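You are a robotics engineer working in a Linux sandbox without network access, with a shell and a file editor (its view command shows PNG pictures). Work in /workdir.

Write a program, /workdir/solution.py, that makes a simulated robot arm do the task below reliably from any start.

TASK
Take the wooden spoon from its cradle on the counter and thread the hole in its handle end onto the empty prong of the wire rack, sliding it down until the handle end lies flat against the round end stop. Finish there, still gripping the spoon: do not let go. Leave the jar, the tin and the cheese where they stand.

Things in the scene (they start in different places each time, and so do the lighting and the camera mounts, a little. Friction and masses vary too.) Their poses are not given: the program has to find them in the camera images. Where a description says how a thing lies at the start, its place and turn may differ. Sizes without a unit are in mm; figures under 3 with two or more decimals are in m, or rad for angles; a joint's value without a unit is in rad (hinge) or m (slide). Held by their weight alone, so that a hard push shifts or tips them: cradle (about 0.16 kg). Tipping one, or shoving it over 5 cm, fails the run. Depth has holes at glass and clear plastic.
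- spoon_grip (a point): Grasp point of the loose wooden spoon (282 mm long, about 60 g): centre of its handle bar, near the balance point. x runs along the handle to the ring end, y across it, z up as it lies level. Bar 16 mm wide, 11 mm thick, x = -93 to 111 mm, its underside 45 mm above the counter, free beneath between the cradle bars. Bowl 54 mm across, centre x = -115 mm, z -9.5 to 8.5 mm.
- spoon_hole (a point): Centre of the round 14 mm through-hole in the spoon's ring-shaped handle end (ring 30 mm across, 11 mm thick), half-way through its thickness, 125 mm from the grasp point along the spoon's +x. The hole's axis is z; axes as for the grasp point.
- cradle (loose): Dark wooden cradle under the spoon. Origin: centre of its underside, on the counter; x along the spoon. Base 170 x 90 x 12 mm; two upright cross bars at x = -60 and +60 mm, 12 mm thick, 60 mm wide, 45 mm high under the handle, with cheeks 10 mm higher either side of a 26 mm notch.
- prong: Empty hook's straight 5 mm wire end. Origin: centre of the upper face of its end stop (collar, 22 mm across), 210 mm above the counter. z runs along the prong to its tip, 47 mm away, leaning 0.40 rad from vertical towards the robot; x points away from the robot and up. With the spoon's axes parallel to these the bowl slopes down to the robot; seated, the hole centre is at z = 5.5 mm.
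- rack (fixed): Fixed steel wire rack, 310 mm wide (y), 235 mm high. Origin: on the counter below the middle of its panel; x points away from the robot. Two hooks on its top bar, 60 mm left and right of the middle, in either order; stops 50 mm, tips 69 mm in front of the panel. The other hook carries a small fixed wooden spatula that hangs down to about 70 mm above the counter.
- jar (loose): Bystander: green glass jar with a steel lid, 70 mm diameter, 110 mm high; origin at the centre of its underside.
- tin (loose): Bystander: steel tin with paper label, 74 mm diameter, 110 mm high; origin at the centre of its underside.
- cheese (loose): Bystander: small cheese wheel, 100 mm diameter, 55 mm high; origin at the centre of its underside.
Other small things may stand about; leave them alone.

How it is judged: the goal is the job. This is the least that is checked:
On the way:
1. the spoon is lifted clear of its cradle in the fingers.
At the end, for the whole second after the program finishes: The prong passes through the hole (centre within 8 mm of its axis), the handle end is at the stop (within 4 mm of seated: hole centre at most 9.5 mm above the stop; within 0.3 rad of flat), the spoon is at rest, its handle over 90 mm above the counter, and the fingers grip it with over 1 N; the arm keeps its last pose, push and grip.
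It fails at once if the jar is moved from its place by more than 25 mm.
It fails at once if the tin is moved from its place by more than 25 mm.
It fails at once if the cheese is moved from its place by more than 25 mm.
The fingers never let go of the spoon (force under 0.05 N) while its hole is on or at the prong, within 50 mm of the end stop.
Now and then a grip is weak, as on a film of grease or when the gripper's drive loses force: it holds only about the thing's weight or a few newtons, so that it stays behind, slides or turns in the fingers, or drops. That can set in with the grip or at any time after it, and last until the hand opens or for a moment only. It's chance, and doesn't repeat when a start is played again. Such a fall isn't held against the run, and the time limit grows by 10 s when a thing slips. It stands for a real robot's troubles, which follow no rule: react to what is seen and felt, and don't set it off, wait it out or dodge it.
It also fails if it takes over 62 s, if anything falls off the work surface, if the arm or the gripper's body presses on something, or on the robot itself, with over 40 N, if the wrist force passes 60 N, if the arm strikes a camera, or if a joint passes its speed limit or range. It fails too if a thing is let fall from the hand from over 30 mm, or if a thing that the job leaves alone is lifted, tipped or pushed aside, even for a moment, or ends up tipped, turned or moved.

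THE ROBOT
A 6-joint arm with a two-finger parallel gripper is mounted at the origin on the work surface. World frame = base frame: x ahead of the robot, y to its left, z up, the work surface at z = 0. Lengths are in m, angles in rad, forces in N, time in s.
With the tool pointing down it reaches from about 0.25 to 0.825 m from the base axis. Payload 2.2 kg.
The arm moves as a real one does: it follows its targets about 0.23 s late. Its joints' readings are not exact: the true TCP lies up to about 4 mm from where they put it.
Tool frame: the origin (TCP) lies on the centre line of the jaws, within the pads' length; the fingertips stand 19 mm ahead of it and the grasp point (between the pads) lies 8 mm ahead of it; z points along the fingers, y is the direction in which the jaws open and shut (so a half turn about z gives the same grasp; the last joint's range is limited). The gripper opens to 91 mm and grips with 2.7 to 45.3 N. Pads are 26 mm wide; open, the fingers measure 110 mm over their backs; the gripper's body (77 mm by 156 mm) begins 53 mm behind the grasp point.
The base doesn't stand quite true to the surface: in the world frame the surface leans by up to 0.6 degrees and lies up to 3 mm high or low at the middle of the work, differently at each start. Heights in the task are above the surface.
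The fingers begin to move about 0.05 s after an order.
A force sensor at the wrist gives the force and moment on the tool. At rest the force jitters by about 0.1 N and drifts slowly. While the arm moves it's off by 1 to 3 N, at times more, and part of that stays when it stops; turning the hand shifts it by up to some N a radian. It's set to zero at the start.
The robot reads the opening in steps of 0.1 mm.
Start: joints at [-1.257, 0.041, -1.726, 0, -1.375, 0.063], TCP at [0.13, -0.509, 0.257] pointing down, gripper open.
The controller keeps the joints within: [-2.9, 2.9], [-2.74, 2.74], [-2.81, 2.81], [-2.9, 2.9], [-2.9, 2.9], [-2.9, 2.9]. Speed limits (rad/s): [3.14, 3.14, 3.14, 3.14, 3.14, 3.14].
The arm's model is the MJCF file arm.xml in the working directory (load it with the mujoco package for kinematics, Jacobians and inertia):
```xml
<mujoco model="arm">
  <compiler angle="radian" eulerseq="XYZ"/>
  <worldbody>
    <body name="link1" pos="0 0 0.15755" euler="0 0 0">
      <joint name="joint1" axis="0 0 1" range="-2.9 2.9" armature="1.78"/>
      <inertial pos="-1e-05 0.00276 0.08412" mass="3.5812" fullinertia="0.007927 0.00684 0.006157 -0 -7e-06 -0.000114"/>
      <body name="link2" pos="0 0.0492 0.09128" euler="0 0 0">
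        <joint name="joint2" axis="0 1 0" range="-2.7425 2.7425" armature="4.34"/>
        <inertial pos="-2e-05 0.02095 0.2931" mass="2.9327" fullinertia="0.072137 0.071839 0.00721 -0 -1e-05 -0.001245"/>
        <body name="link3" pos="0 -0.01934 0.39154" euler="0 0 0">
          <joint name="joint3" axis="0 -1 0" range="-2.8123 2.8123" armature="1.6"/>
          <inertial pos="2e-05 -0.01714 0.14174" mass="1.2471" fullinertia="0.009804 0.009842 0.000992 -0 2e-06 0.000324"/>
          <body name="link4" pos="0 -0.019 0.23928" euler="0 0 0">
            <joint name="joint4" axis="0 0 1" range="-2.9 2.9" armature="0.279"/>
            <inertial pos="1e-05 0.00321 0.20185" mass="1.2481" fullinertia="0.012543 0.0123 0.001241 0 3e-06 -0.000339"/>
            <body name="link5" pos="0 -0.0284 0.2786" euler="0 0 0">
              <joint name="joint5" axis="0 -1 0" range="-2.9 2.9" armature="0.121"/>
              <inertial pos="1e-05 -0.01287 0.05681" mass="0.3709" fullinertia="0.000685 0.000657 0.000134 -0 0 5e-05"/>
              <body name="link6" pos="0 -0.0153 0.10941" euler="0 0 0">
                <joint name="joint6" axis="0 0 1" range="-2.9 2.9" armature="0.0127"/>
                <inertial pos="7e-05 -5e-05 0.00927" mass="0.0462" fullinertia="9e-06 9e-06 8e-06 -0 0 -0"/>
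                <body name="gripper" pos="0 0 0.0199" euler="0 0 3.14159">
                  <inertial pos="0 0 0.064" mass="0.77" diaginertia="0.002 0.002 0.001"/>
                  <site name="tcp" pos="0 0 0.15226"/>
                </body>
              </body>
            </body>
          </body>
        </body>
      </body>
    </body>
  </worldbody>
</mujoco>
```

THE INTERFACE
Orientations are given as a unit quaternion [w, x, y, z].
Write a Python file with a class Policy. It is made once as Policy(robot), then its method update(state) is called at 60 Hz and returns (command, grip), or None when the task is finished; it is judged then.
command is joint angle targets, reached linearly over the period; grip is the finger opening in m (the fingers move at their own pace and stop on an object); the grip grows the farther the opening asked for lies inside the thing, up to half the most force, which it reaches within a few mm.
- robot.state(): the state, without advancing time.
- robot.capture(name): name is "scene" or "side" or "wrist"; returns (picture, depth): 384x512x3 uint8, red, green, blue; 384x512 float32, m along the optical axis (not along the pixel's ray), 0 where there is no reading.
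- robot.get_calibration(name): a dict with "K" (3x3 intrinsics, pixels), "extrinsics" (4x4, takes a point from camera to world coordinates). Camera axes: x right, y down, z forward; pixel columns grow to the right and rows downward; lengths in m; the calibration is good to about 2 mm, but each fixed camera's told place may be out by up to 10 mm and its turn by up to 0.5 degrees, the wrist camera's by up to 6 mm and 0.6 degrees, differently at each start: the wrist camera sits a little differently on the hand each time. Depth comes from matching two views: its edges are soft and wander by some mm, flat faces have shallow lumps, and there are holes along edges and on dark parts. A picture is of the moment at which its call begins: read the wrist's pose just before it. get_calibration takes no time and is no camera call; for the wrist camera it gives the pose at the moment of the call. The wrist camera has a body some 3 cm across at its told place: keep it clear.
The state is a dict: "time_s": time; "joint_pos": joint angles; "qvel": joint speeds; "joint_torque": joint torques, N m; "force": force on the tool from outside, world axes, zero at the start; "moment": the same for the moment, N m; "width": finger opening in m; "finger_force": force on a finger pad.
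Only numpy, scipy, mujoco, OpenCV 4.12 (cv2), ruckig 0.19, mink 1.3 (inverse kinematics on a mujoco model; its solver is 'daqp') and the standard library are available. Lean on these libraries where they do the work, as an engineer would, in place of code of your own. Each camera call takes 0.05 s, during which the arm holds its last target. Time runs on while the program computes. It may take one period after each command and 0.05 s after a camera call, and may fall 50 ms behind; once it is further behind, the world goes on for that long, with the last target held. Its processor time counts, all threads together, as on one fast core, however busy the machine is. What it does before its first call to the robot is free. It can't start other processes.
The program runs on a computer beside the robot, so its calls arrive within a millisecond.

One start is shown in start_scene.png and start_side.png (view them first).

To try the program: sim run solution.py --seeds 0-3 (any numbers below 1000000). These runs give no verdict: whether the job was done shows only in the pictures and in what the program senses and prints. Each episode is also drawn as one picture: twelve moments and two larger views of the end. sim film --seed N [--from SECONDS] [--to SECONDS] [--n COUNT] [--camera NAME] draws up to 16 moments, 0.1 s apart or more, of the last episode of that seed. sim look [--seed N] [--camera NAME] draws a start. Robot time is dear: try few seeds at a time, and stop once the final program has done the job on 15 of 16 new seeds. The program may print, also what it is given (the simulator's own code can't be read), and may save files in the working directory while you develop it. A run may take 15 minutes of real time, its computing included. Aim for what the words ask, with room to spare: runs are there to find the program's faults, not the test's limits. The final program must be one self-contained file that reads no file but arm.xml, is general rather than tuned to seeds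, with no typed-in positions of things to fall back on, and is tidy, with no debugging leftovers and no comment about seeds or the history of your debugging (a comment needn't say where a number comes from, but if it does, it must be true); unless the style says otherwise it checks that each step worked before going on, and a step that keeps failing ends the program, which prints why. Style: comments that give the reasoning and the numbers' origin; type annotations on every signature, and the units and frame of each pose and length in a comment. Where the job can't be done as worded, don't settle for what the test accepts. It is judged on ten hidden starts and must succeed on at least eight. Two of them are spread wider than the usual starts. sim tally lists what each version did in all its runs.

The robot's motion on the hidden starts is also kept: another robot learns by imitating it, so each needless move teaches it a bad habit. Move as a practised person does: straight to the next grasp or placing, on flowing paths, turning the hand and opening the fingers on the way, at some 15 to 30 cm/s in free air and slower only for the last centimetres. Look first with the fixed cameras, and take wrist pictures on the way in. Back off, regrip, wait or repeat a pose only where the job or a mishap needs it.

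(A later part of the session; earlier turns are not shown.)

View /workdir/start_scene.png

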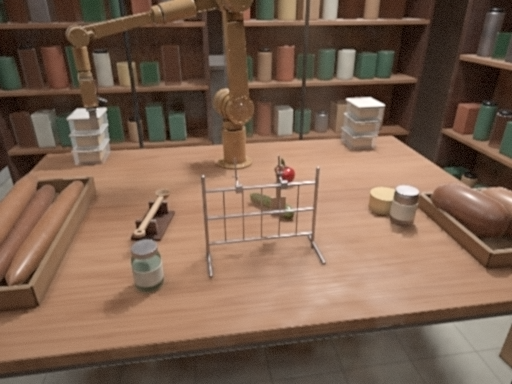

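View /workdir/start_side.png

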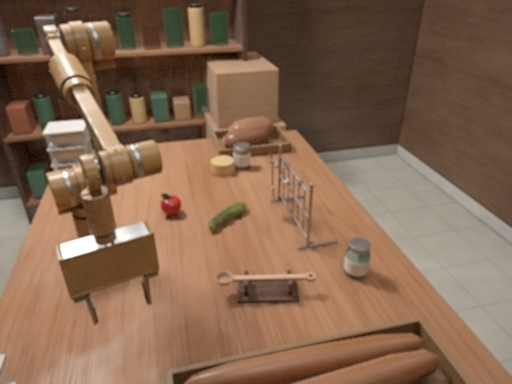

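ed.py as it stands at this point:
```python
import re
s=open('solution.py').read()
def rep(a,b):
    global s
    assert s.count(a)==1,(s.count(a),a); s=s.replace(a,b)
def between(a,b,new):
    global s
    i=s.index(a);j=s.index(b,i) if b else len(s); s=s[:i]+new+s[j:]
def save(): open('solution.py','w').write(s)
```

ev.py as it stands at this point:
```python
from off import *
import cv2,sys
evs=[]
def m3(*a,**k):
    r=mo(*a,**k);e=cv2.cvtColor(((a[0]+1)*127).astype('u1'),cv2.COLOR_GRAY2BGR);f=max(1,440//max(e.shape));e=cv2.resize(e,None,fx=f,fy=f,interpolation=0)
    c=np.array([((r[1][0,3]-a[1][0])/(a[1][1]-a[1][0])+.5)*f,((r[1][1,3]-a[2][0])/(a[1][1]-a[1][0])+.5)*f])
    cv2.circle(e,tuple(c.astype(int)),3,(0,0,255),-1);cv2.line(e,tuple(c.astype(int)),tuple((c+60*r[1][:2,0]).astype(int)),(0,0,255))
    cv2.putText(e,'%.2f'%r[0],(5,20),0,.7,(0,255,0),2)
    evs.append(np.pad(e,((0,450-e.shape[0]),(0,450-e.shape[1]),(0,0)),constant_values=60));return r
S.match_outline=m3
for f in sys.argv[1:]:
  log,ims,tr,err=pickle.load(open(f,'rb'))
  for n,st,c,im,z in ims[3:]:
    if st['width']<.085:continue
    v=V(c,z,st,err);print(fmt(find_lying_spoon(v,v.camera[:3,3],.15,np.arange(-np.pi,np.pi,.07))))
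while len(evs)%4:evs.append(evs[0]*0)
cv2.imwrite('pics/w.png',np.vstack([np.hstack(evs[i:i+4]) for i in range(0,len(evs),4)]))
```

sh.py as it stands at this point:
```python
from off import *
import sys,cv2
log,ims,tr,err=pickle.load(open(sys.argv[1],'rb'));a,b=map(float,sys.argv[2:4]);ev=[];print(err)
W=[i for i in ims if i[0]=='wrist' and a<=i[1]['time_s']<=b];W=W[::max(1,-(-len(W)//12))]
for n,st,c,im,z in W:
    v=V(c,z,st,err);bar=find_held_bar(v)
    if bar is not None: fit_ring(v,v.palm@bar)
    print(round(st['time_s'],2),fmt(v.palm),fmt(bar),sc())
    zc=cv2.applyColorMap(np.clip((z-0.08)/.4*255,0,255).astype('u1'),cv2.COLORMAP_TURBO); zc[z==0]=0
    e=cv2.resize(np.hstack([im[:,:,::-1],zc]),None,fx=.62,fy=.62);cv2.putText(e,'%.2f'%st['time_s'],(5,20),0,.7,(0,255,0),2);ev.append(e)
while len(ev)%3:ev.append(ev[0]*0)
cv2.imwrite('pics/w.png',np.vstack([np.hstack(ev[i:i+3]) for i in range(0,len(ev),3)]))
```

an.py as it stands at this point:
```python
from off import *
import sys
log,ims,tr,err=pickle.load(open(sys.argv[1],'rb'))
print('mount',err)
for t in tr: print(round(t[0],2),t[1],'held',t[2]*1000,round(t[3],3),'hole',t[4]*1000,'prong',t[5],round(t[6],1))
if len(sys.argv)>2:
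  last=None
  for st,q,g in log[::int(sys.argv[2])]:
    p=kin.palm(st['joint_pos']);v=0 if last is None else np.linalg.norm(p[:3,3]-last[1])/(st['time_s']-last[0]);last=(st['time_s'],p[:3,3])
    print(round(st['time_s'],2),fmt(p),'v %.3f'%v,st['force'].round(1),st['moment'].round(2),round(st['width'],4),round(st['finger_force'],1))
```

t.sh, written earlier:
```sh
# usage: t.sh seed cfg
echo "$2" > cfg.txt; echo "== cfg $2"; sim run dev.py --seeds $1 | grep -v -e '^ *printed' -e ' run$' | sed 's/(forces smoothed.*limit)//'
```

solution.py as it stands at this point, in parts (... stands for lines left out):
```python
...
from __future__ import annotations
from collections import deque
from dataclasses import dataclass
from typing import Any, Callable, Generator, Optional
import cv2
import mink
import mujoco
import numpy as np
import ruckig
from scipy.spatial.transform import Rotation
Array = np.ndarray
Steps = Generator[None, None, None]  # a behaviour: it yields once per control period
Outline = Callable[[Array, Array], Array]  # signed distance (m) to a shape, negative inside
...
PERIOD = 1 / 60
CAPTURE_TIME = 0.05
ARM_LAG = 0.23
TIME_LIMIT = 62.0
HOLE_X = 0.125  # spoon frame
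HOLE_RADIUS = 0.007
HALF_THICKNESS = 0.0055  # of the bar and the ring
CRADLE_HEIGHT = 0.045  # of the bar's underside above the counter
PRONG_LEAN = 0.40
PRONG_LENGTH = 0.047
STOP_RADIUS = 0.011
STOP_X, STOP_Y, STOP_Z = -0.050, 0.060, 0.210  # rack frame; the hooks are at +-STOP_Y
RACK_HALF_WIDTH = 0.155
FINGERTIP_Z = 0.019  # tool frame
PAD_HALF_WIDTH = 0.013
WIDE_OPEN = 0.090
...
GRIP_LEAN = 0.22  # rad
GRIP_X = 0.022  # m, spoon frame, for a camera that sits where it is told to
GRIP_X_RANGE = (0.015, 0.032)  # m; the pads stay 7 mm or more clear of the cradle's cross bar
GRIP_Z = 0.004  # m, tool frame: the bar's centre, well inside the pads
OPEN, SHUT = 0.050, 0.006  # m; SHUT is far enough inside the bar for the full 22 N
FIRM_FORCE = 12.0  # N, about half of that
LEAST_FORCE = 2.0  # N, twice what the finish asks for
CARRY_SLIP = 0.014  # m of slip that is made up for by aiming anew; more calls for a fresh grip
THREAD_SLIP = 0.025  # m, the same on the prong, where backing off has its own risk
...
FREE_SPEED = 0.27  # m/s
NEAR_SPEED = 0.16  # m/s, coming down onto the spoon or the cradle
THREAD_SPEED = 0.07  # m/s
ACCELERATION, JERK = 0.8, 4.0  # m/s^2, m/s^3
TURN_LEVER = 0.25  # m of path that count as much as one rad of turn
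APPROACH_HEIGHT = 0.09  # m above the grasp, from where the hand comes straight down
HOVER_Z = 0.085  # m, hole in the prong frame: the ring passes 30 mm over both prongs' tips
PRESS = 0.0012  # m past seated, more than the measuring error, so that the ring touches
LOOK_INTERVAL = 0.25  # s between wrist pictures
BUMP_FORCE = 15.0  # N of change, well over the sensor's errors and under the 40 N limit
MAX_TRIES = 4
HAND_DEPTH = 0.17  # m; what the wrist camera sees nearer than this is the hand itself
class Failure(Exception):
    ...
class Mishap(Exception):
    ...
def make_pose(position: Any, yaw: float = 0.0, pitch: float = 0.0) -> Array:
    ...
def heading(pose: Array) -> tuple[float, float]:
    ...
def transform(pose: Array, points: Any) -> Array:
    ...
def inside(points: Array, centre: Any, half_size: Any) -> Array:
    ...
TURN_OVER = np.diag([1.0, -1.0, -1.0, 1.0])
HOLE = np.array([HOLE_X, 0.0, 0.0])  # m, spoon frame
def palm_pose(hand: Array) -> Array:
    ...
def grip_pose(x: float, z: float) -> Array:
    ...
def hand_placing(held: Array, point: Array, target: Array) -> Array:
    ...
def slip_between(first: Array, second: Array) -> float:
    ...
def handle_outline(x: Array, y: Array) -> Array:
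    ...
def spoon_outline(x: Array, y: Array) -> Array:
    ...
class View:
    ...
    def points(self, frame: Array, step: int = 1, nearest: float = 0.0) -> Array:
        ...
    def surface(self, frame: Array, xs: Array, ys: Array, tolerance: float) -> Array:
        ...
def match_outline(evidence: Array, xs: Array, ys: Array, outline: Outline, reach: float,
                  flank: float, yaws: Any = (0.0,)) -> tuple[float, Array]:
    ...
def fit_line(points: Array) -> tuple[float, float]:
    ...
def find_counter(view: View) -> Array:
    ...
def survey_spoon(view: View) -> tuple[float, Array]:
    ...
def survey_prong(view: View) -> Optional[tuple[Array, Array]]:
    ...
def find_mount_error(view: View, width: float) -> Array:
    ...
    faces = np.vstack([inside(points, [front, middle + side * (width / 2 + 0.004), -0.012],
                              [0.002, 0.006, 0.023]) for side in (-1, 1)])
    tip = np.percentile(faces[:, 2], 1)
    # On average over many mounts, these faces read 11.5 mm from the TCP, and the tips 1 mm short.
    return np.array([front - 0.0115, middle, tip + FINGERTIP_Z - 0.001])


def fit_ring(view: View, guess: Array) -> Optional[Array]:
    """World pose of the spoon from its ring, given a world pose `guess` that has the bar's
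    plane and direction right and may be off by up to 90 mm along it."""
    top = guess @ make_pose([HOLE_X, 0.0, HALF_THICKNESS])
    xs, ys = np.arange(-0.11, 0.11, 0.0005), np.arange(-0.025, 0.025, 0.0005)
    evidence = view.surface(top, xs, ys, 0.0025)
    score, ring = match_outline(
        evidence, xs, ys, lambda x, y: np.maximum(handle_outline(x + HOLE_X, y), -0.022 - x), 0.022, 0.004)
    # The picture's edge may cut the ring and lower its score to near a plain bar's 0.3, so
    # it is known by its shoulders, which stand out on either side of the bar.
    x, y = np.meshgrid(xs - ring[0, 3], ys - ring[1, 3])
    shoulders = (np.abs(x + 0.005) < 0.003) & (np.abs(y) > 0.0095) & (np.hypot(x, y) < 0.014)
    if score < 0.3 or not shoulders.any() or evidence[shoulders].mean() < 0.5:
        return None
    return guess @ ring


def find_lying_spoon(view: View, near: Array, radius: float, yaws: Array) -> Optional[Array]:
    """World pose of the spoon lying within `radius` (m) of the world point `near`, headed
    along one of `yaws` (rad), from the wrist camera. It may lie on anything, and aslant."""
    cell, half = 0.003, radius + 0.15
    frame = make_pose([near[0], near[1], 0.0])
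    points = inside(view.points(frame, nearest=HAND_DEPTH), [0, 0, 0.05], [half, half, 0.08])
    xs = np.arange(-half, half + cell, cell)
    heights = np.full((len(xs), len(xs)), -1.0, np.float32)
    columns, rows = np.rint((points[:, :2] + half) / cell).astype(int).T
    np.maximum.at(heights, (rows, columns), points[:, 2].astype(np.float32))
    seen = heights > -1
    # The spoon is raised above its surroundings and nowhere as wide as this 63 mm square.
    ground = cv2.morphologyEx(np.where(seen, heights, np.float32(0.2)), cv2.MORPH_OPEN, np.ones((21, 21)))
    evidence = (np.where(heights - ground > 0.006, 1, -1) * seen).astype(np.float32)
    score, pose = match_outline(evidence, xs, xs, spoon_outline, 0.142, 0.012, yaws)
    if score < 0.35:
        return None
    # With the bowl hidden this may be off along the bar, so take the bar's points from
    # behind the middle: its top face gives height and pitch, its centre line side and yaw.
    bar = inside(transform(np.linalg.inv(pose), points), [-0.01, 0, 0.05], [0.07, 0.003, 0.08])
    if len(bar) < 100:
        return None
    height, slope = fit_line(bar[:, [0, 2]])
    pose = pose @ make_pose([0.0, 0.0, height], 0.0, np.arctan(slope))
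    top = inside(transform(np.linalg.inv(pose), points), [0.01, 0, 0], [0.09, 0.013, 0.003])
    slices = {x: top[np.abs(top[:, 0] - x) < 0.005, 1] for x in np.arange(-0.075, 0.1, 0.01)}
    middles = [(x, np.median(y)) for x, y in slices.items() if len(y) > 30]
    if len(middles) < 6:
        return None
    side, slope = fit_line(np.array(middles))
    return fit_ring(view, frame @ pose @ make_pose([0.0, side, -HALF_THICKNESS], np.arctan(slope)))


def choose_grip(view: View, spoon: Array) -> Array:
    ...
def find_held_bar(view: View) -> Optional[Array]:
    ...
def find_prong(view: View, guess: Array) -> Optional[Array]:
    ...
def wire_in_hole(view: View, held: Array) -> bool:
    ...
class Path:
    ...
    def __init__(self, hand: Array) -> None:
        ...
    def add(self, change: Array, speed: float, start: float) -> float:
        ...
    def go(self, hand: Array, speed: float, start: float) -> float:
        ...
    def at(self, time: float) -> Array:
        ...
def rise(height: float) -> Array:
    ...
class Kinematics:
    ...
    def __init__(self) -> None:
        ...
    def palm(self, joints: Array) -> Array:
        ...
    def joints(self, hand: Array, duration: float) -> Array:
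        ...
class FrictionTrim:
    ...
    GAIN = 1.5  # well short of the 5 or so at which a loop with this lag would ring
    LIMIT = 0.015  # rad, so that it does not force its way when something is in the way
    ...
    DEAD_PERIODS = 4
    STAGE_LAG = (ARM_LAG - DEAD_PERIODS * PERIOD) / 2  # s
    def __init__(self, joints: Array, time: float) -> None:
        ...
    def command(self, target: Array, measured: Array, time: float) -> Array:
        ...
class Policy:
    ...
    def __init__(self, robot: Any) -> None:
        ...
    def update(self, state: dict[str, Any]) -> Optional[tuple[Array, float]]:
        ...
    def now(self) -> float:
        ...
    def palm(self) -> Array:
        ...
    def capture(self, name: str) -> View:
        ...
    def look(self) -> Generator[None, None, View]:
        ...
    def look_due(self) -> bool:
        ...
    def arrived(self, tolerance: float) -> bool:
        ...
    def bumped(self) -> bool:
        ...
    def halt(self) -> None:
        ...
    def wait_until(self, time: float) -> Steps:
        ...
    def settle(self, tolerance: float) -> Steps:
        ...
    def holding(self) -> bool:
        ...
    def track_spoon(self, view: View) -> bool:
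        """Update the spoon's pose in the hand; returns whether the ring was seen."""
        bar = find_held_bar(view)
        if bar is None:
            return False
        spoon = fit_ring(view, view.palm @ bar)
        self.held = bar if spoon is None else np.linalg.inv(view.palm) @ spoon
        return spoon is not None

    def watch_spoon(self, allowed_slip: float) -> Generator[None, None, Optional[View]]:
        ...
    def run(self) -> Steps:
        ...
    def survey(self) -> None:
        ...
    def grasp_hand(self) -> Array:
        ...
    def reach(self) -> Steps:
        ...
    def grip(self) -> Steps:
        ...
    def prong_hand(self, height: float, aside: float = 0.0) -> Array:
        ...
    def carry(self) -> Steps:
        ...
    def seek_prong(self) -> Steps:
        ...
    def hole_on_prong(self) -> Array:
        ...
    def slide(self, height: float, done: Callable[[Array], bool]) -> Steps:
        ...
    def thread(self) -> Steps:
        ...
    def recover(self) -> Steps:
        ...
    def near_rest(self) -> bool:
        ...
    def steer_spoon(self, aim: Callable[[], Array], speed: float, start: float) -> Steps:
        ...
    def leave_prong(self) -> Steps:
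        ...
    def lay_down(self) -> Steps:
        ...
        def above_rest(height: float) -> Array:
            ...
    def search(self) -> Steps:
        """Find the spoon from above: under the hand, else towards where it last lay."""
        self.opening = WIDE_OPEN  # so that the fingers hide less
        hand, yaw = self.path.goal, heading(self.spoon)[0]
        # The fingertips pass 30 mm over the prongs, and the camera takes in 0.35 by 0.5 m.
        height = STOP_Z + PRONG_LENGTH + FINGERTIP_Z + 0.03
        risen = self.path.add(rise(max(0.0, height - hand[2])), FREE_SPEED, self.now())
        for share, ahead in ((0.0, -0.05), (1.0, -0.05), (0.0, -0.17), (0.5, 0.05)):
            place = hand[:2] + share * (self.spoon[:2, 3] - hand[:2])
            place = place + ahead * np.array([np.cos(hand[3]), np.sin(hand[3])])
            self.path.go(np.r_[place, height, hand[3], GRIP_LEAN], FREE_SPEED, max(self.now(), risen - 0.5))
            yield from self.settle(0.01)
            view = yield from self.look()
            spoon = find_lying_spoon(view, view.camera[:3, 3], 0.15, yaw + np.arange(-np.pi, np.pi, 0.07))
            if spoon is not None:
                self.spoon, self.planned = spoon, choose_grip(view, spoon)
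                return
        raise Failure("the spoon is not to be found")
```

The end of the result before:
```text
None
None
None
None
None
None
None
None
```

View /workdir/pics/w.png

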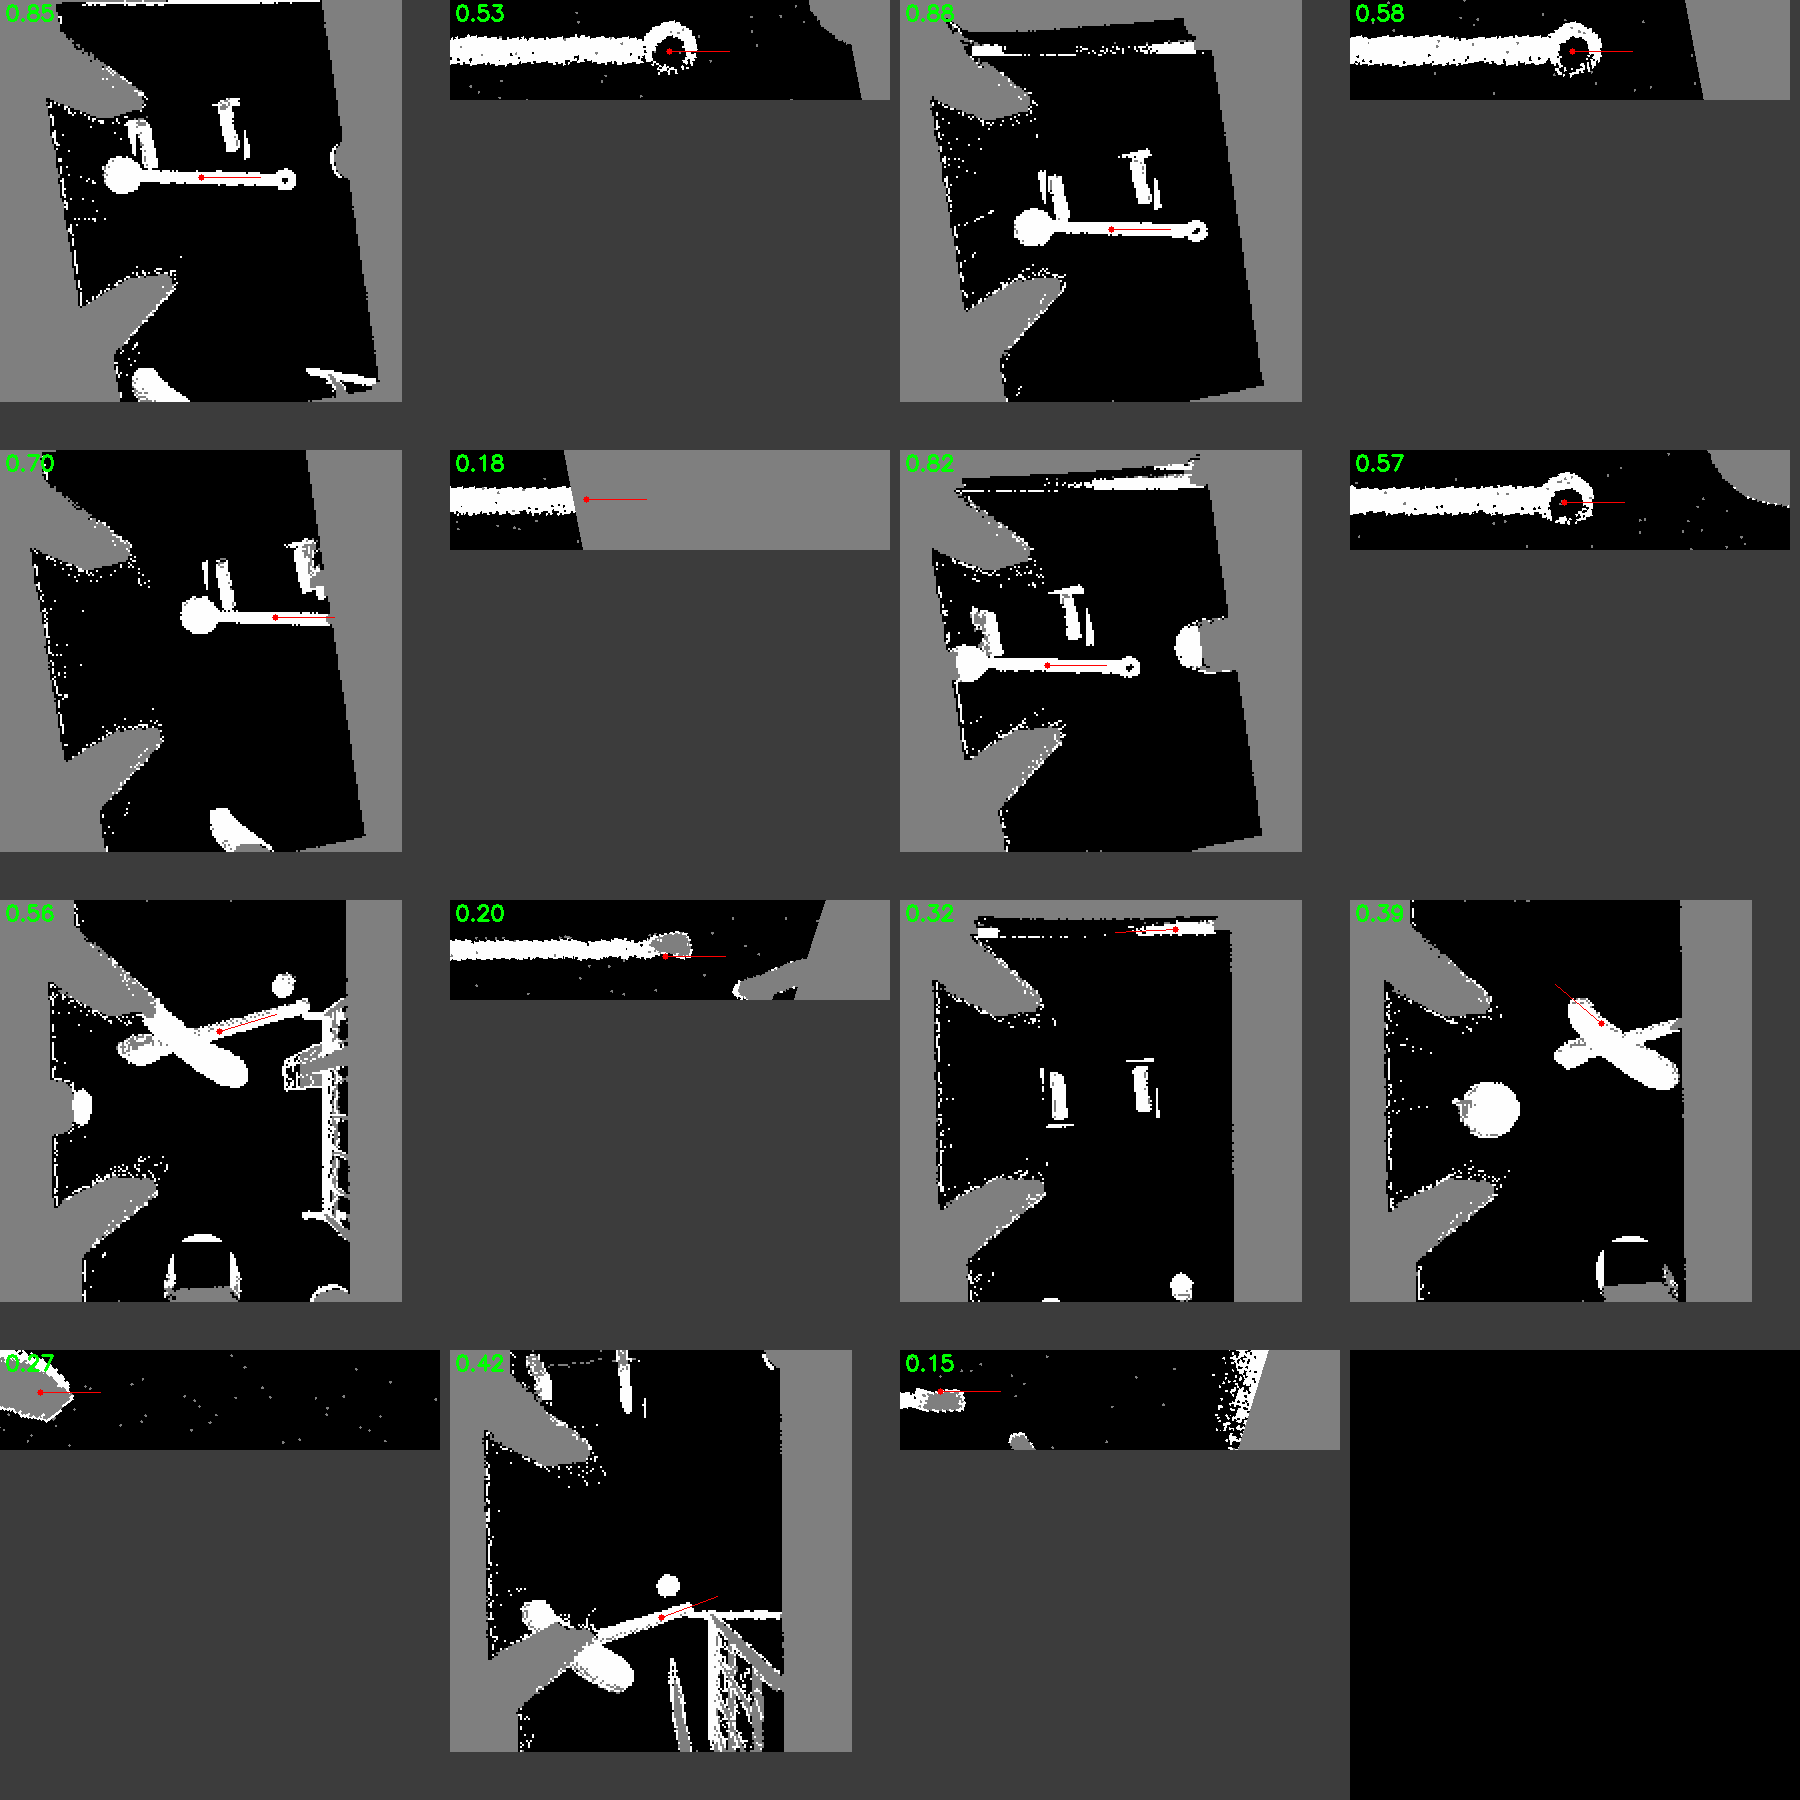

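```bash
cd /workdir; python - <<'E'
from ed import *
rep("def fit_ring(view: View, guess: Array) ->","def fit_ring(view: View, guess: Array, tolerance: float) ->")
rep('''plane and direction right and may be off by up to 90 mm along it."""''','''direction right, its plane right to `tolerance` (m), and is up to 90 mm off along it."""''')
rep("view.surface(top, xs, ys, 0.0025)","view.surface(top, xs, ys, tolerance)")
rep('''    return fit_ring(view, frame @ pose @ make_pose([0.0, side, -HALF_THICKNESS], np.arctan(slope)))''','''    pose = frame @ pose @ make_pose([0.0, side, -HALF_THICKNESS], np.arctan(slope))
    return fit_ring(view, pose, HALF_THICKNESS)  # loosely, as a fallen spoon may be rolled a little''')
rep("fit_ring(view, view.palm @ bar)","fit_ring(view, view.palm @ bar, 0.0025)")
rep("((0.0, -0.05), (1.0, -0.05), (0.0, -0.17), (0.5, 0.05))","((0.0, -0.05), (0.0, -0.15), (0.2, 0.05), (1.0, -0.05))")
rep('"the spoon is not to be found"','"the spoon is not seen lying flat anywhere under its path"')
save()
E
sed -i 's/v.palm@bar)/v.palm@bar,.0025)/' sh.py; python ev.py d/r535856.pkl d/r590053.pkl
sh t.sh 31 "(1.1,0.3,0.004)"; sh t.sh 35 "(1.3,99,0.00009)"; sh t.sh 36 "(1.3,99,0.00014)"; sh t.sh 37 "(3.5,99,0.00011)";
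```

```text
[ 0.4521 -0.2714  0.0147  0.0323 -0.039 ]
[ 0.4538 -0.2721  0.0143  0.0304 -0.0387]
None
[ 0.4529 -0.2703  0.0152  0.0308 -0.0403]
None
None
[ 0.4615  0.103   0.0359 -2.4588 -0.091 ]
None
== cfg (1.1,0.3,0.004)
seed 31: ran (13.5 s, 0.62 s of it while the program computed)
  peaks : {'wrist_N': 24.02, 'joint_speed': 0.24}
    At 5.2 s the spoon has slipped in the fingers.
    At 9.4 s the ring is not seen ahead of the fingers.
    Giving up: the arm does not get to where it is sent.
    d/r535856.pkl t 12.2 hole [-138.1539 -445.2645 -162.8914] maxlat 0 ff 10.1 weak ticks 18 slip 24.4 q [-0.47  0.24 -2.01  0.18 -0.73 -0.71]
seed 31 drawn, picture: /workdir/pics/film_56_31.png
== cfg (1.3,99,0.00009)
seed 35: stopped at 23.41 s: the program stopped with an error, or used up its computing time (23.41 s, 1.06 s of it while the program computed)
  peaks : {'wrist_N': 1.78, 'joint_speed': 0.58}
    Traceback (most recent call last):
      File "/workdir/dev.py", line 33, in update
        pickle.dump((s.log,s.robot.ims,s.tr,s.mount_error),open(name,'wb'));return None
        ~~~~~~~~~~~^^^^^^^^^^^^^^^^^^^^^^^^^^^^^^^^^^^^^^^^^^^^^^^^^^^^^^^^
    OSError: [Errno 27] File too large
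    At 5.5 s the spoon has slipped in the fingers.
    At 12.6 s the fingers have no firm hold.
    The spoon is threaded, seated and held.
    d/r573116.pkl t 23.4 hole [0.1236 0.1748 5.648 ] maxlat 1.4 ff 22.6 weak ticks 215 slip 0.9 q [ 0.79  0.02 -2.05 -0.7  -0.8   1.36]
seed 35 drawn, picture: /workdir/pics/film_57_35.png
== cfg (1.3,99,0.00014)
seed 36: stopped at 22.75 s: the program stopped with an error, or used up its computing time (22.75 s, 0.93 s of it while the program computed)
  peaks : {'wrist_N': 20.19, 'joint_speed': 0.29}
    Traceback (most recent call last):
      File "/workdir/dev.py", line 33, in update
        pickle.dump((s.log,s.robot.ims,s.tr,s.mount_error),open(name,'wb'));return None
        ~~~~~~~~~~~^^^^^^^^^^^^^^^^^^^^^^^^^^^^^^^^^^^^^^^^^^^^^^^^^^^^^^^^
    OSError: [Errno 27] File too large
    At 5.5 s the spoon has slipped in the fingers.
    At 13.3 s the fingers have no firm hold.
    At 20.9 s the spoon has slipped in the fingers.
    Giving up: the hand has run into something while putting the spoon back.
    d/r491091.pkl t 22.8 hole [-14.5998   2.7733  39.3113] maxlat 19.9 ff 22.6 weak ticks 248 slip 81.3 q [-0.16 -0.96 -2.62  0.27 -0.53 -0.32]
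seed 36 drawn, picture: /workdir/pics/film_58_36.png
== cfg (3.5,99,0.00011)
seed 37: stopped at 25.22 s: the program stopped with an error, or used up its computing time (25.22 s, 1.07 s of it while the program computed)
  peaks : {'wrist_N': 1.49, 'joint_speed': 0.38}
    Traceback (most recent call last):
      File "/workdir/dev.py", line 33, in update
        pickle.dump((s.log,s.robot.ims,s.tr,s.mount_error),open(name,'wb'));return None
        ~~~~~~~~~~~^^^^^^^^^^^^^^^^^^^^^^^^^^^^^^^^^^^^^^^^^^^^^^^^^^^^^^^^
    OSError: [Errno 27] File too large
    At 7.5 s the ring is not down on the stop.
    At 22.0 s the wrist camera does not find the spoon.
    Giving up: the arm does not get to where it is sent.
    d/r699257.pkl t 25.2 hole [-243.9923 -333.1753  103.4098] maxlat 8.5 ff 0.0 weak ticks 246 slip 44.2 q [-0.59  0.3  -1.62 -0.66 -1.18 -2.86]
seed 37 drawn, picture: /workdir/pics/film_59_37.png
```

```bash
cd /workdir; python sh.py d/r535856.pkl 6.5 13; python an.py d/r535856.pkl 12 | awk '$1>8'; sim film --seed 35 --from 5.2 --to 13 --n 16 --camera side;  sim film --seed 36 --from 5.2 --to 22.5 --n 16 --camera side; sim film --seed 37 --from 6.8 --to 22 --n 16 --camera side
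```

View /workdir/pics/w.png

```text
[ 0.0038 -0.0054  0.0018]
6.72 [ 0.4135 -0.2394  0.3069 -0.1508  0.265 ] None []
7.4 [ 0.4241 -0.2402  0.2665 -0.0914  0.2176] None []
7.67 [ 0.4485 -0.2421  0.2062 -0.0016  0.2146] None []
7.93 [ 0.4698 -0.2419  0.142   0.0819  0.2068] None []
8.22 [ 0.481  -0.2425  0.0887  0.1183  0.2069] None []
9.35 [ 0.4811 -0.2403  0.023   0.1197  0.2059] [-0.0227  0.     -0.0065  0.     -0.2211] [0.47]
9.82 [ 0.4811 -0.2403  0.023   0.1197  0.2061] [-0.0227  0.     -0.0104  0.     -0.2199] [0.7]
mount [ 0.0038 -0.0054  0.0018]
9.4 False held [ 99.2877   0.     -33.8884] -0.221 hole [-133.0164 -441.8934 -160.7291] prong [0.5554 0.2172 0.21  ] 22.6
9.87 True held [ 94.9284  -2.5    -36.6814] -0.22 hole [-137.9726 -444.1111 -162.5375] prong [0.5554 0.2172 0.21  ] 0.1
8.12 [ 0.4792 -0.2427  0.1068  0.1113  0.2074] v 0.207 [-3.6 -0.3  0.4] [-0.01  0.15  0.  ] 0.05 0.0
8.42 [ 0.4817 -0.2419  0.0568  0.1226  0.206 ] v 0.167 [-3.5  0.2  0.5] [-0.    0.17  0.01] 0.05 0.0
8.62 [ 0.481  -0.2405  0.0316  0.1207  0.2052] v 0.127 [-3.1 -0.7 -1. ] [0.01 0.17 0.01] 0.05 0.0
8.82 [ 0.4823 -0.2409  0.0265  0.1205  0.2082] v 0.026 [-3.3 -0.  -0.6] [-0.01  0.16  0.01] 0.05 0.0
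9.02 [ 0.4816 -0.2405  0.0239  0.1199  0.2068] v 0.014 [-3.6 -0.2 -0.7] [-0.    0.17 -0.  ] 0.0487 0.0
9.22 [ 0.4809 -0.2401  0.023   0.1197  0.2053] v 0.006 [-2.7  0.1 -0.3] [0.02 0.16 0.  ] 0.0288 0.0
9.47 [ 0.4811 -0.2403  0.023   0.1197  0.206 ] v 0.001 [-3.   0.  -0.6] [0.01 0.18 0.01] 0.0175 2.9
9.67 [ 0.4811 -0.2403  0.023   0.1197  0.2061] v 0.000 [-3.  -0.  -0.3] [-0.02  0.16  0.  ] 0.0364 0.0
9.92 [ 0.4811 -0.2403  0.023   0.1197  0.2061] v 0.000 [-2.9 -0.2 -0.3] [-0.03  0.14  0.  ] 0.0499 0.1
10.12 [ 0.4811 -0.2403  0.0231  0.1211  0.2061] v 0.000 [-2.9 -0.  -0.2] [-0.01  0.12  0.  ] 0.05 0.1
10.32 [ 0.4812 -0.2409  0.023   0.1223  0.2079] v 0.003 [-2.9  0.5  0.1] [0.09 0.15 0.02] 0.05 0.2
10.52 [ 0.4813 -0.2415  0.0224  0.1195  0.2084] v 0.004 [-9.9 10.7 19.8] [2.42 0.96 0.38] 0.05 10.1
10.72 [ 0.4813 -0.2415  0.0224  0.1199  0.2084] v 0.000 [-9.9 10.8 19.7] [2.43 0.95 0.37] 0.05 10.1
10.92 [ 0.4813 -0.2415  0.0224  0.1199  0.2084] v 0.000 [-10.   10.9  19.7] [2.43 0.95 0.35] 0.05 10.1
11.12 [ 0.4813 -0.2415  0.0224  0.1199  0.2084] v 0.000 [-10.   10.9  19.7] [2.43 0.96 0.37] 0.05 10.1
11.32 [ 0.4813 -0.2415  0.0224  0.1199  0.2084] v 0.000 [-9.9 10.8 19.7] [2.44 0.95 0.39] 0.05 10.1
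11.52 [ 0.4813 -0.2415  0.0224  0.1199  0.2084] v 0.000 [-9.9 10.8 19.7] [2.44 0.93 0.36] 0.05 10.1
11.72 [ 0.4813 -0.2415  0.0224  0.1199  0.2084] v 0.000 [-10.   10.9  19.6] [2.44 0.93 0.36] 0.05 10.1
11.92 [ 0.4813 -0.2415  0.0224  0.1199  0.2084] v 0.000 [-10.1  10.8  19.7] [2.43 0.94 0.36] 0.05 10.1
12.12 [ 0.4813 -0.2415  0.0224  0.1199  0.2084] v 0.000 [-10.   10.7  19.8] [2.43 0.95 0.37] 0.05 10.1
picture: /workdir/pics/part_1_35.png
picture: /workdir/pics/part_2_36.png
picture: /workdir/pics/part_3_37.png
```

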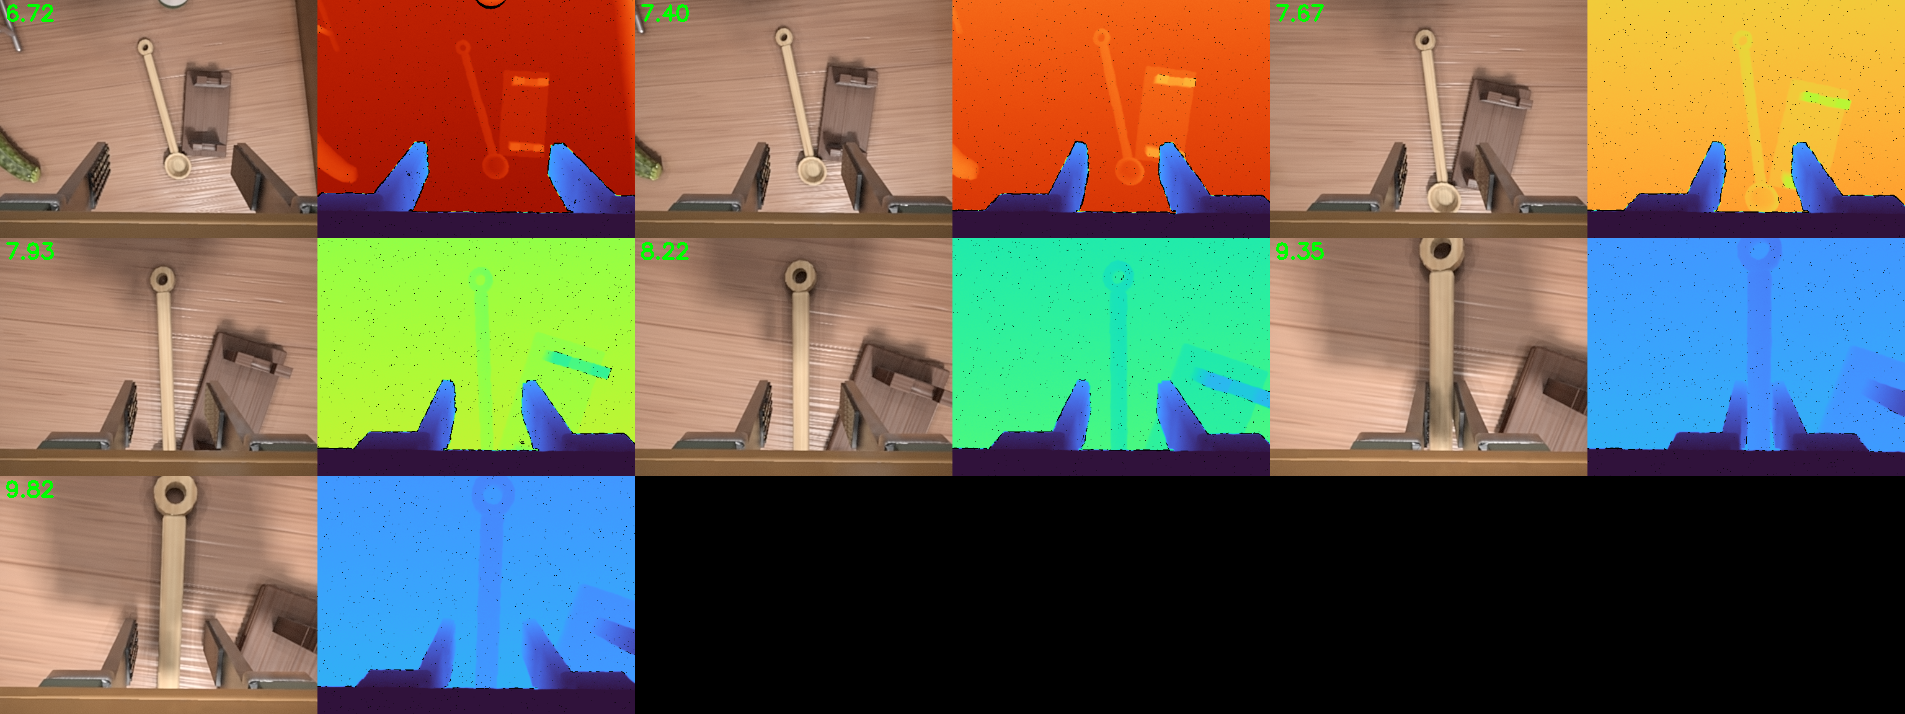

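View /workdir/pics/part_1_35.png

View /workdir/pics/part_2_36.png

View /workdir/pics/part_3_37.png

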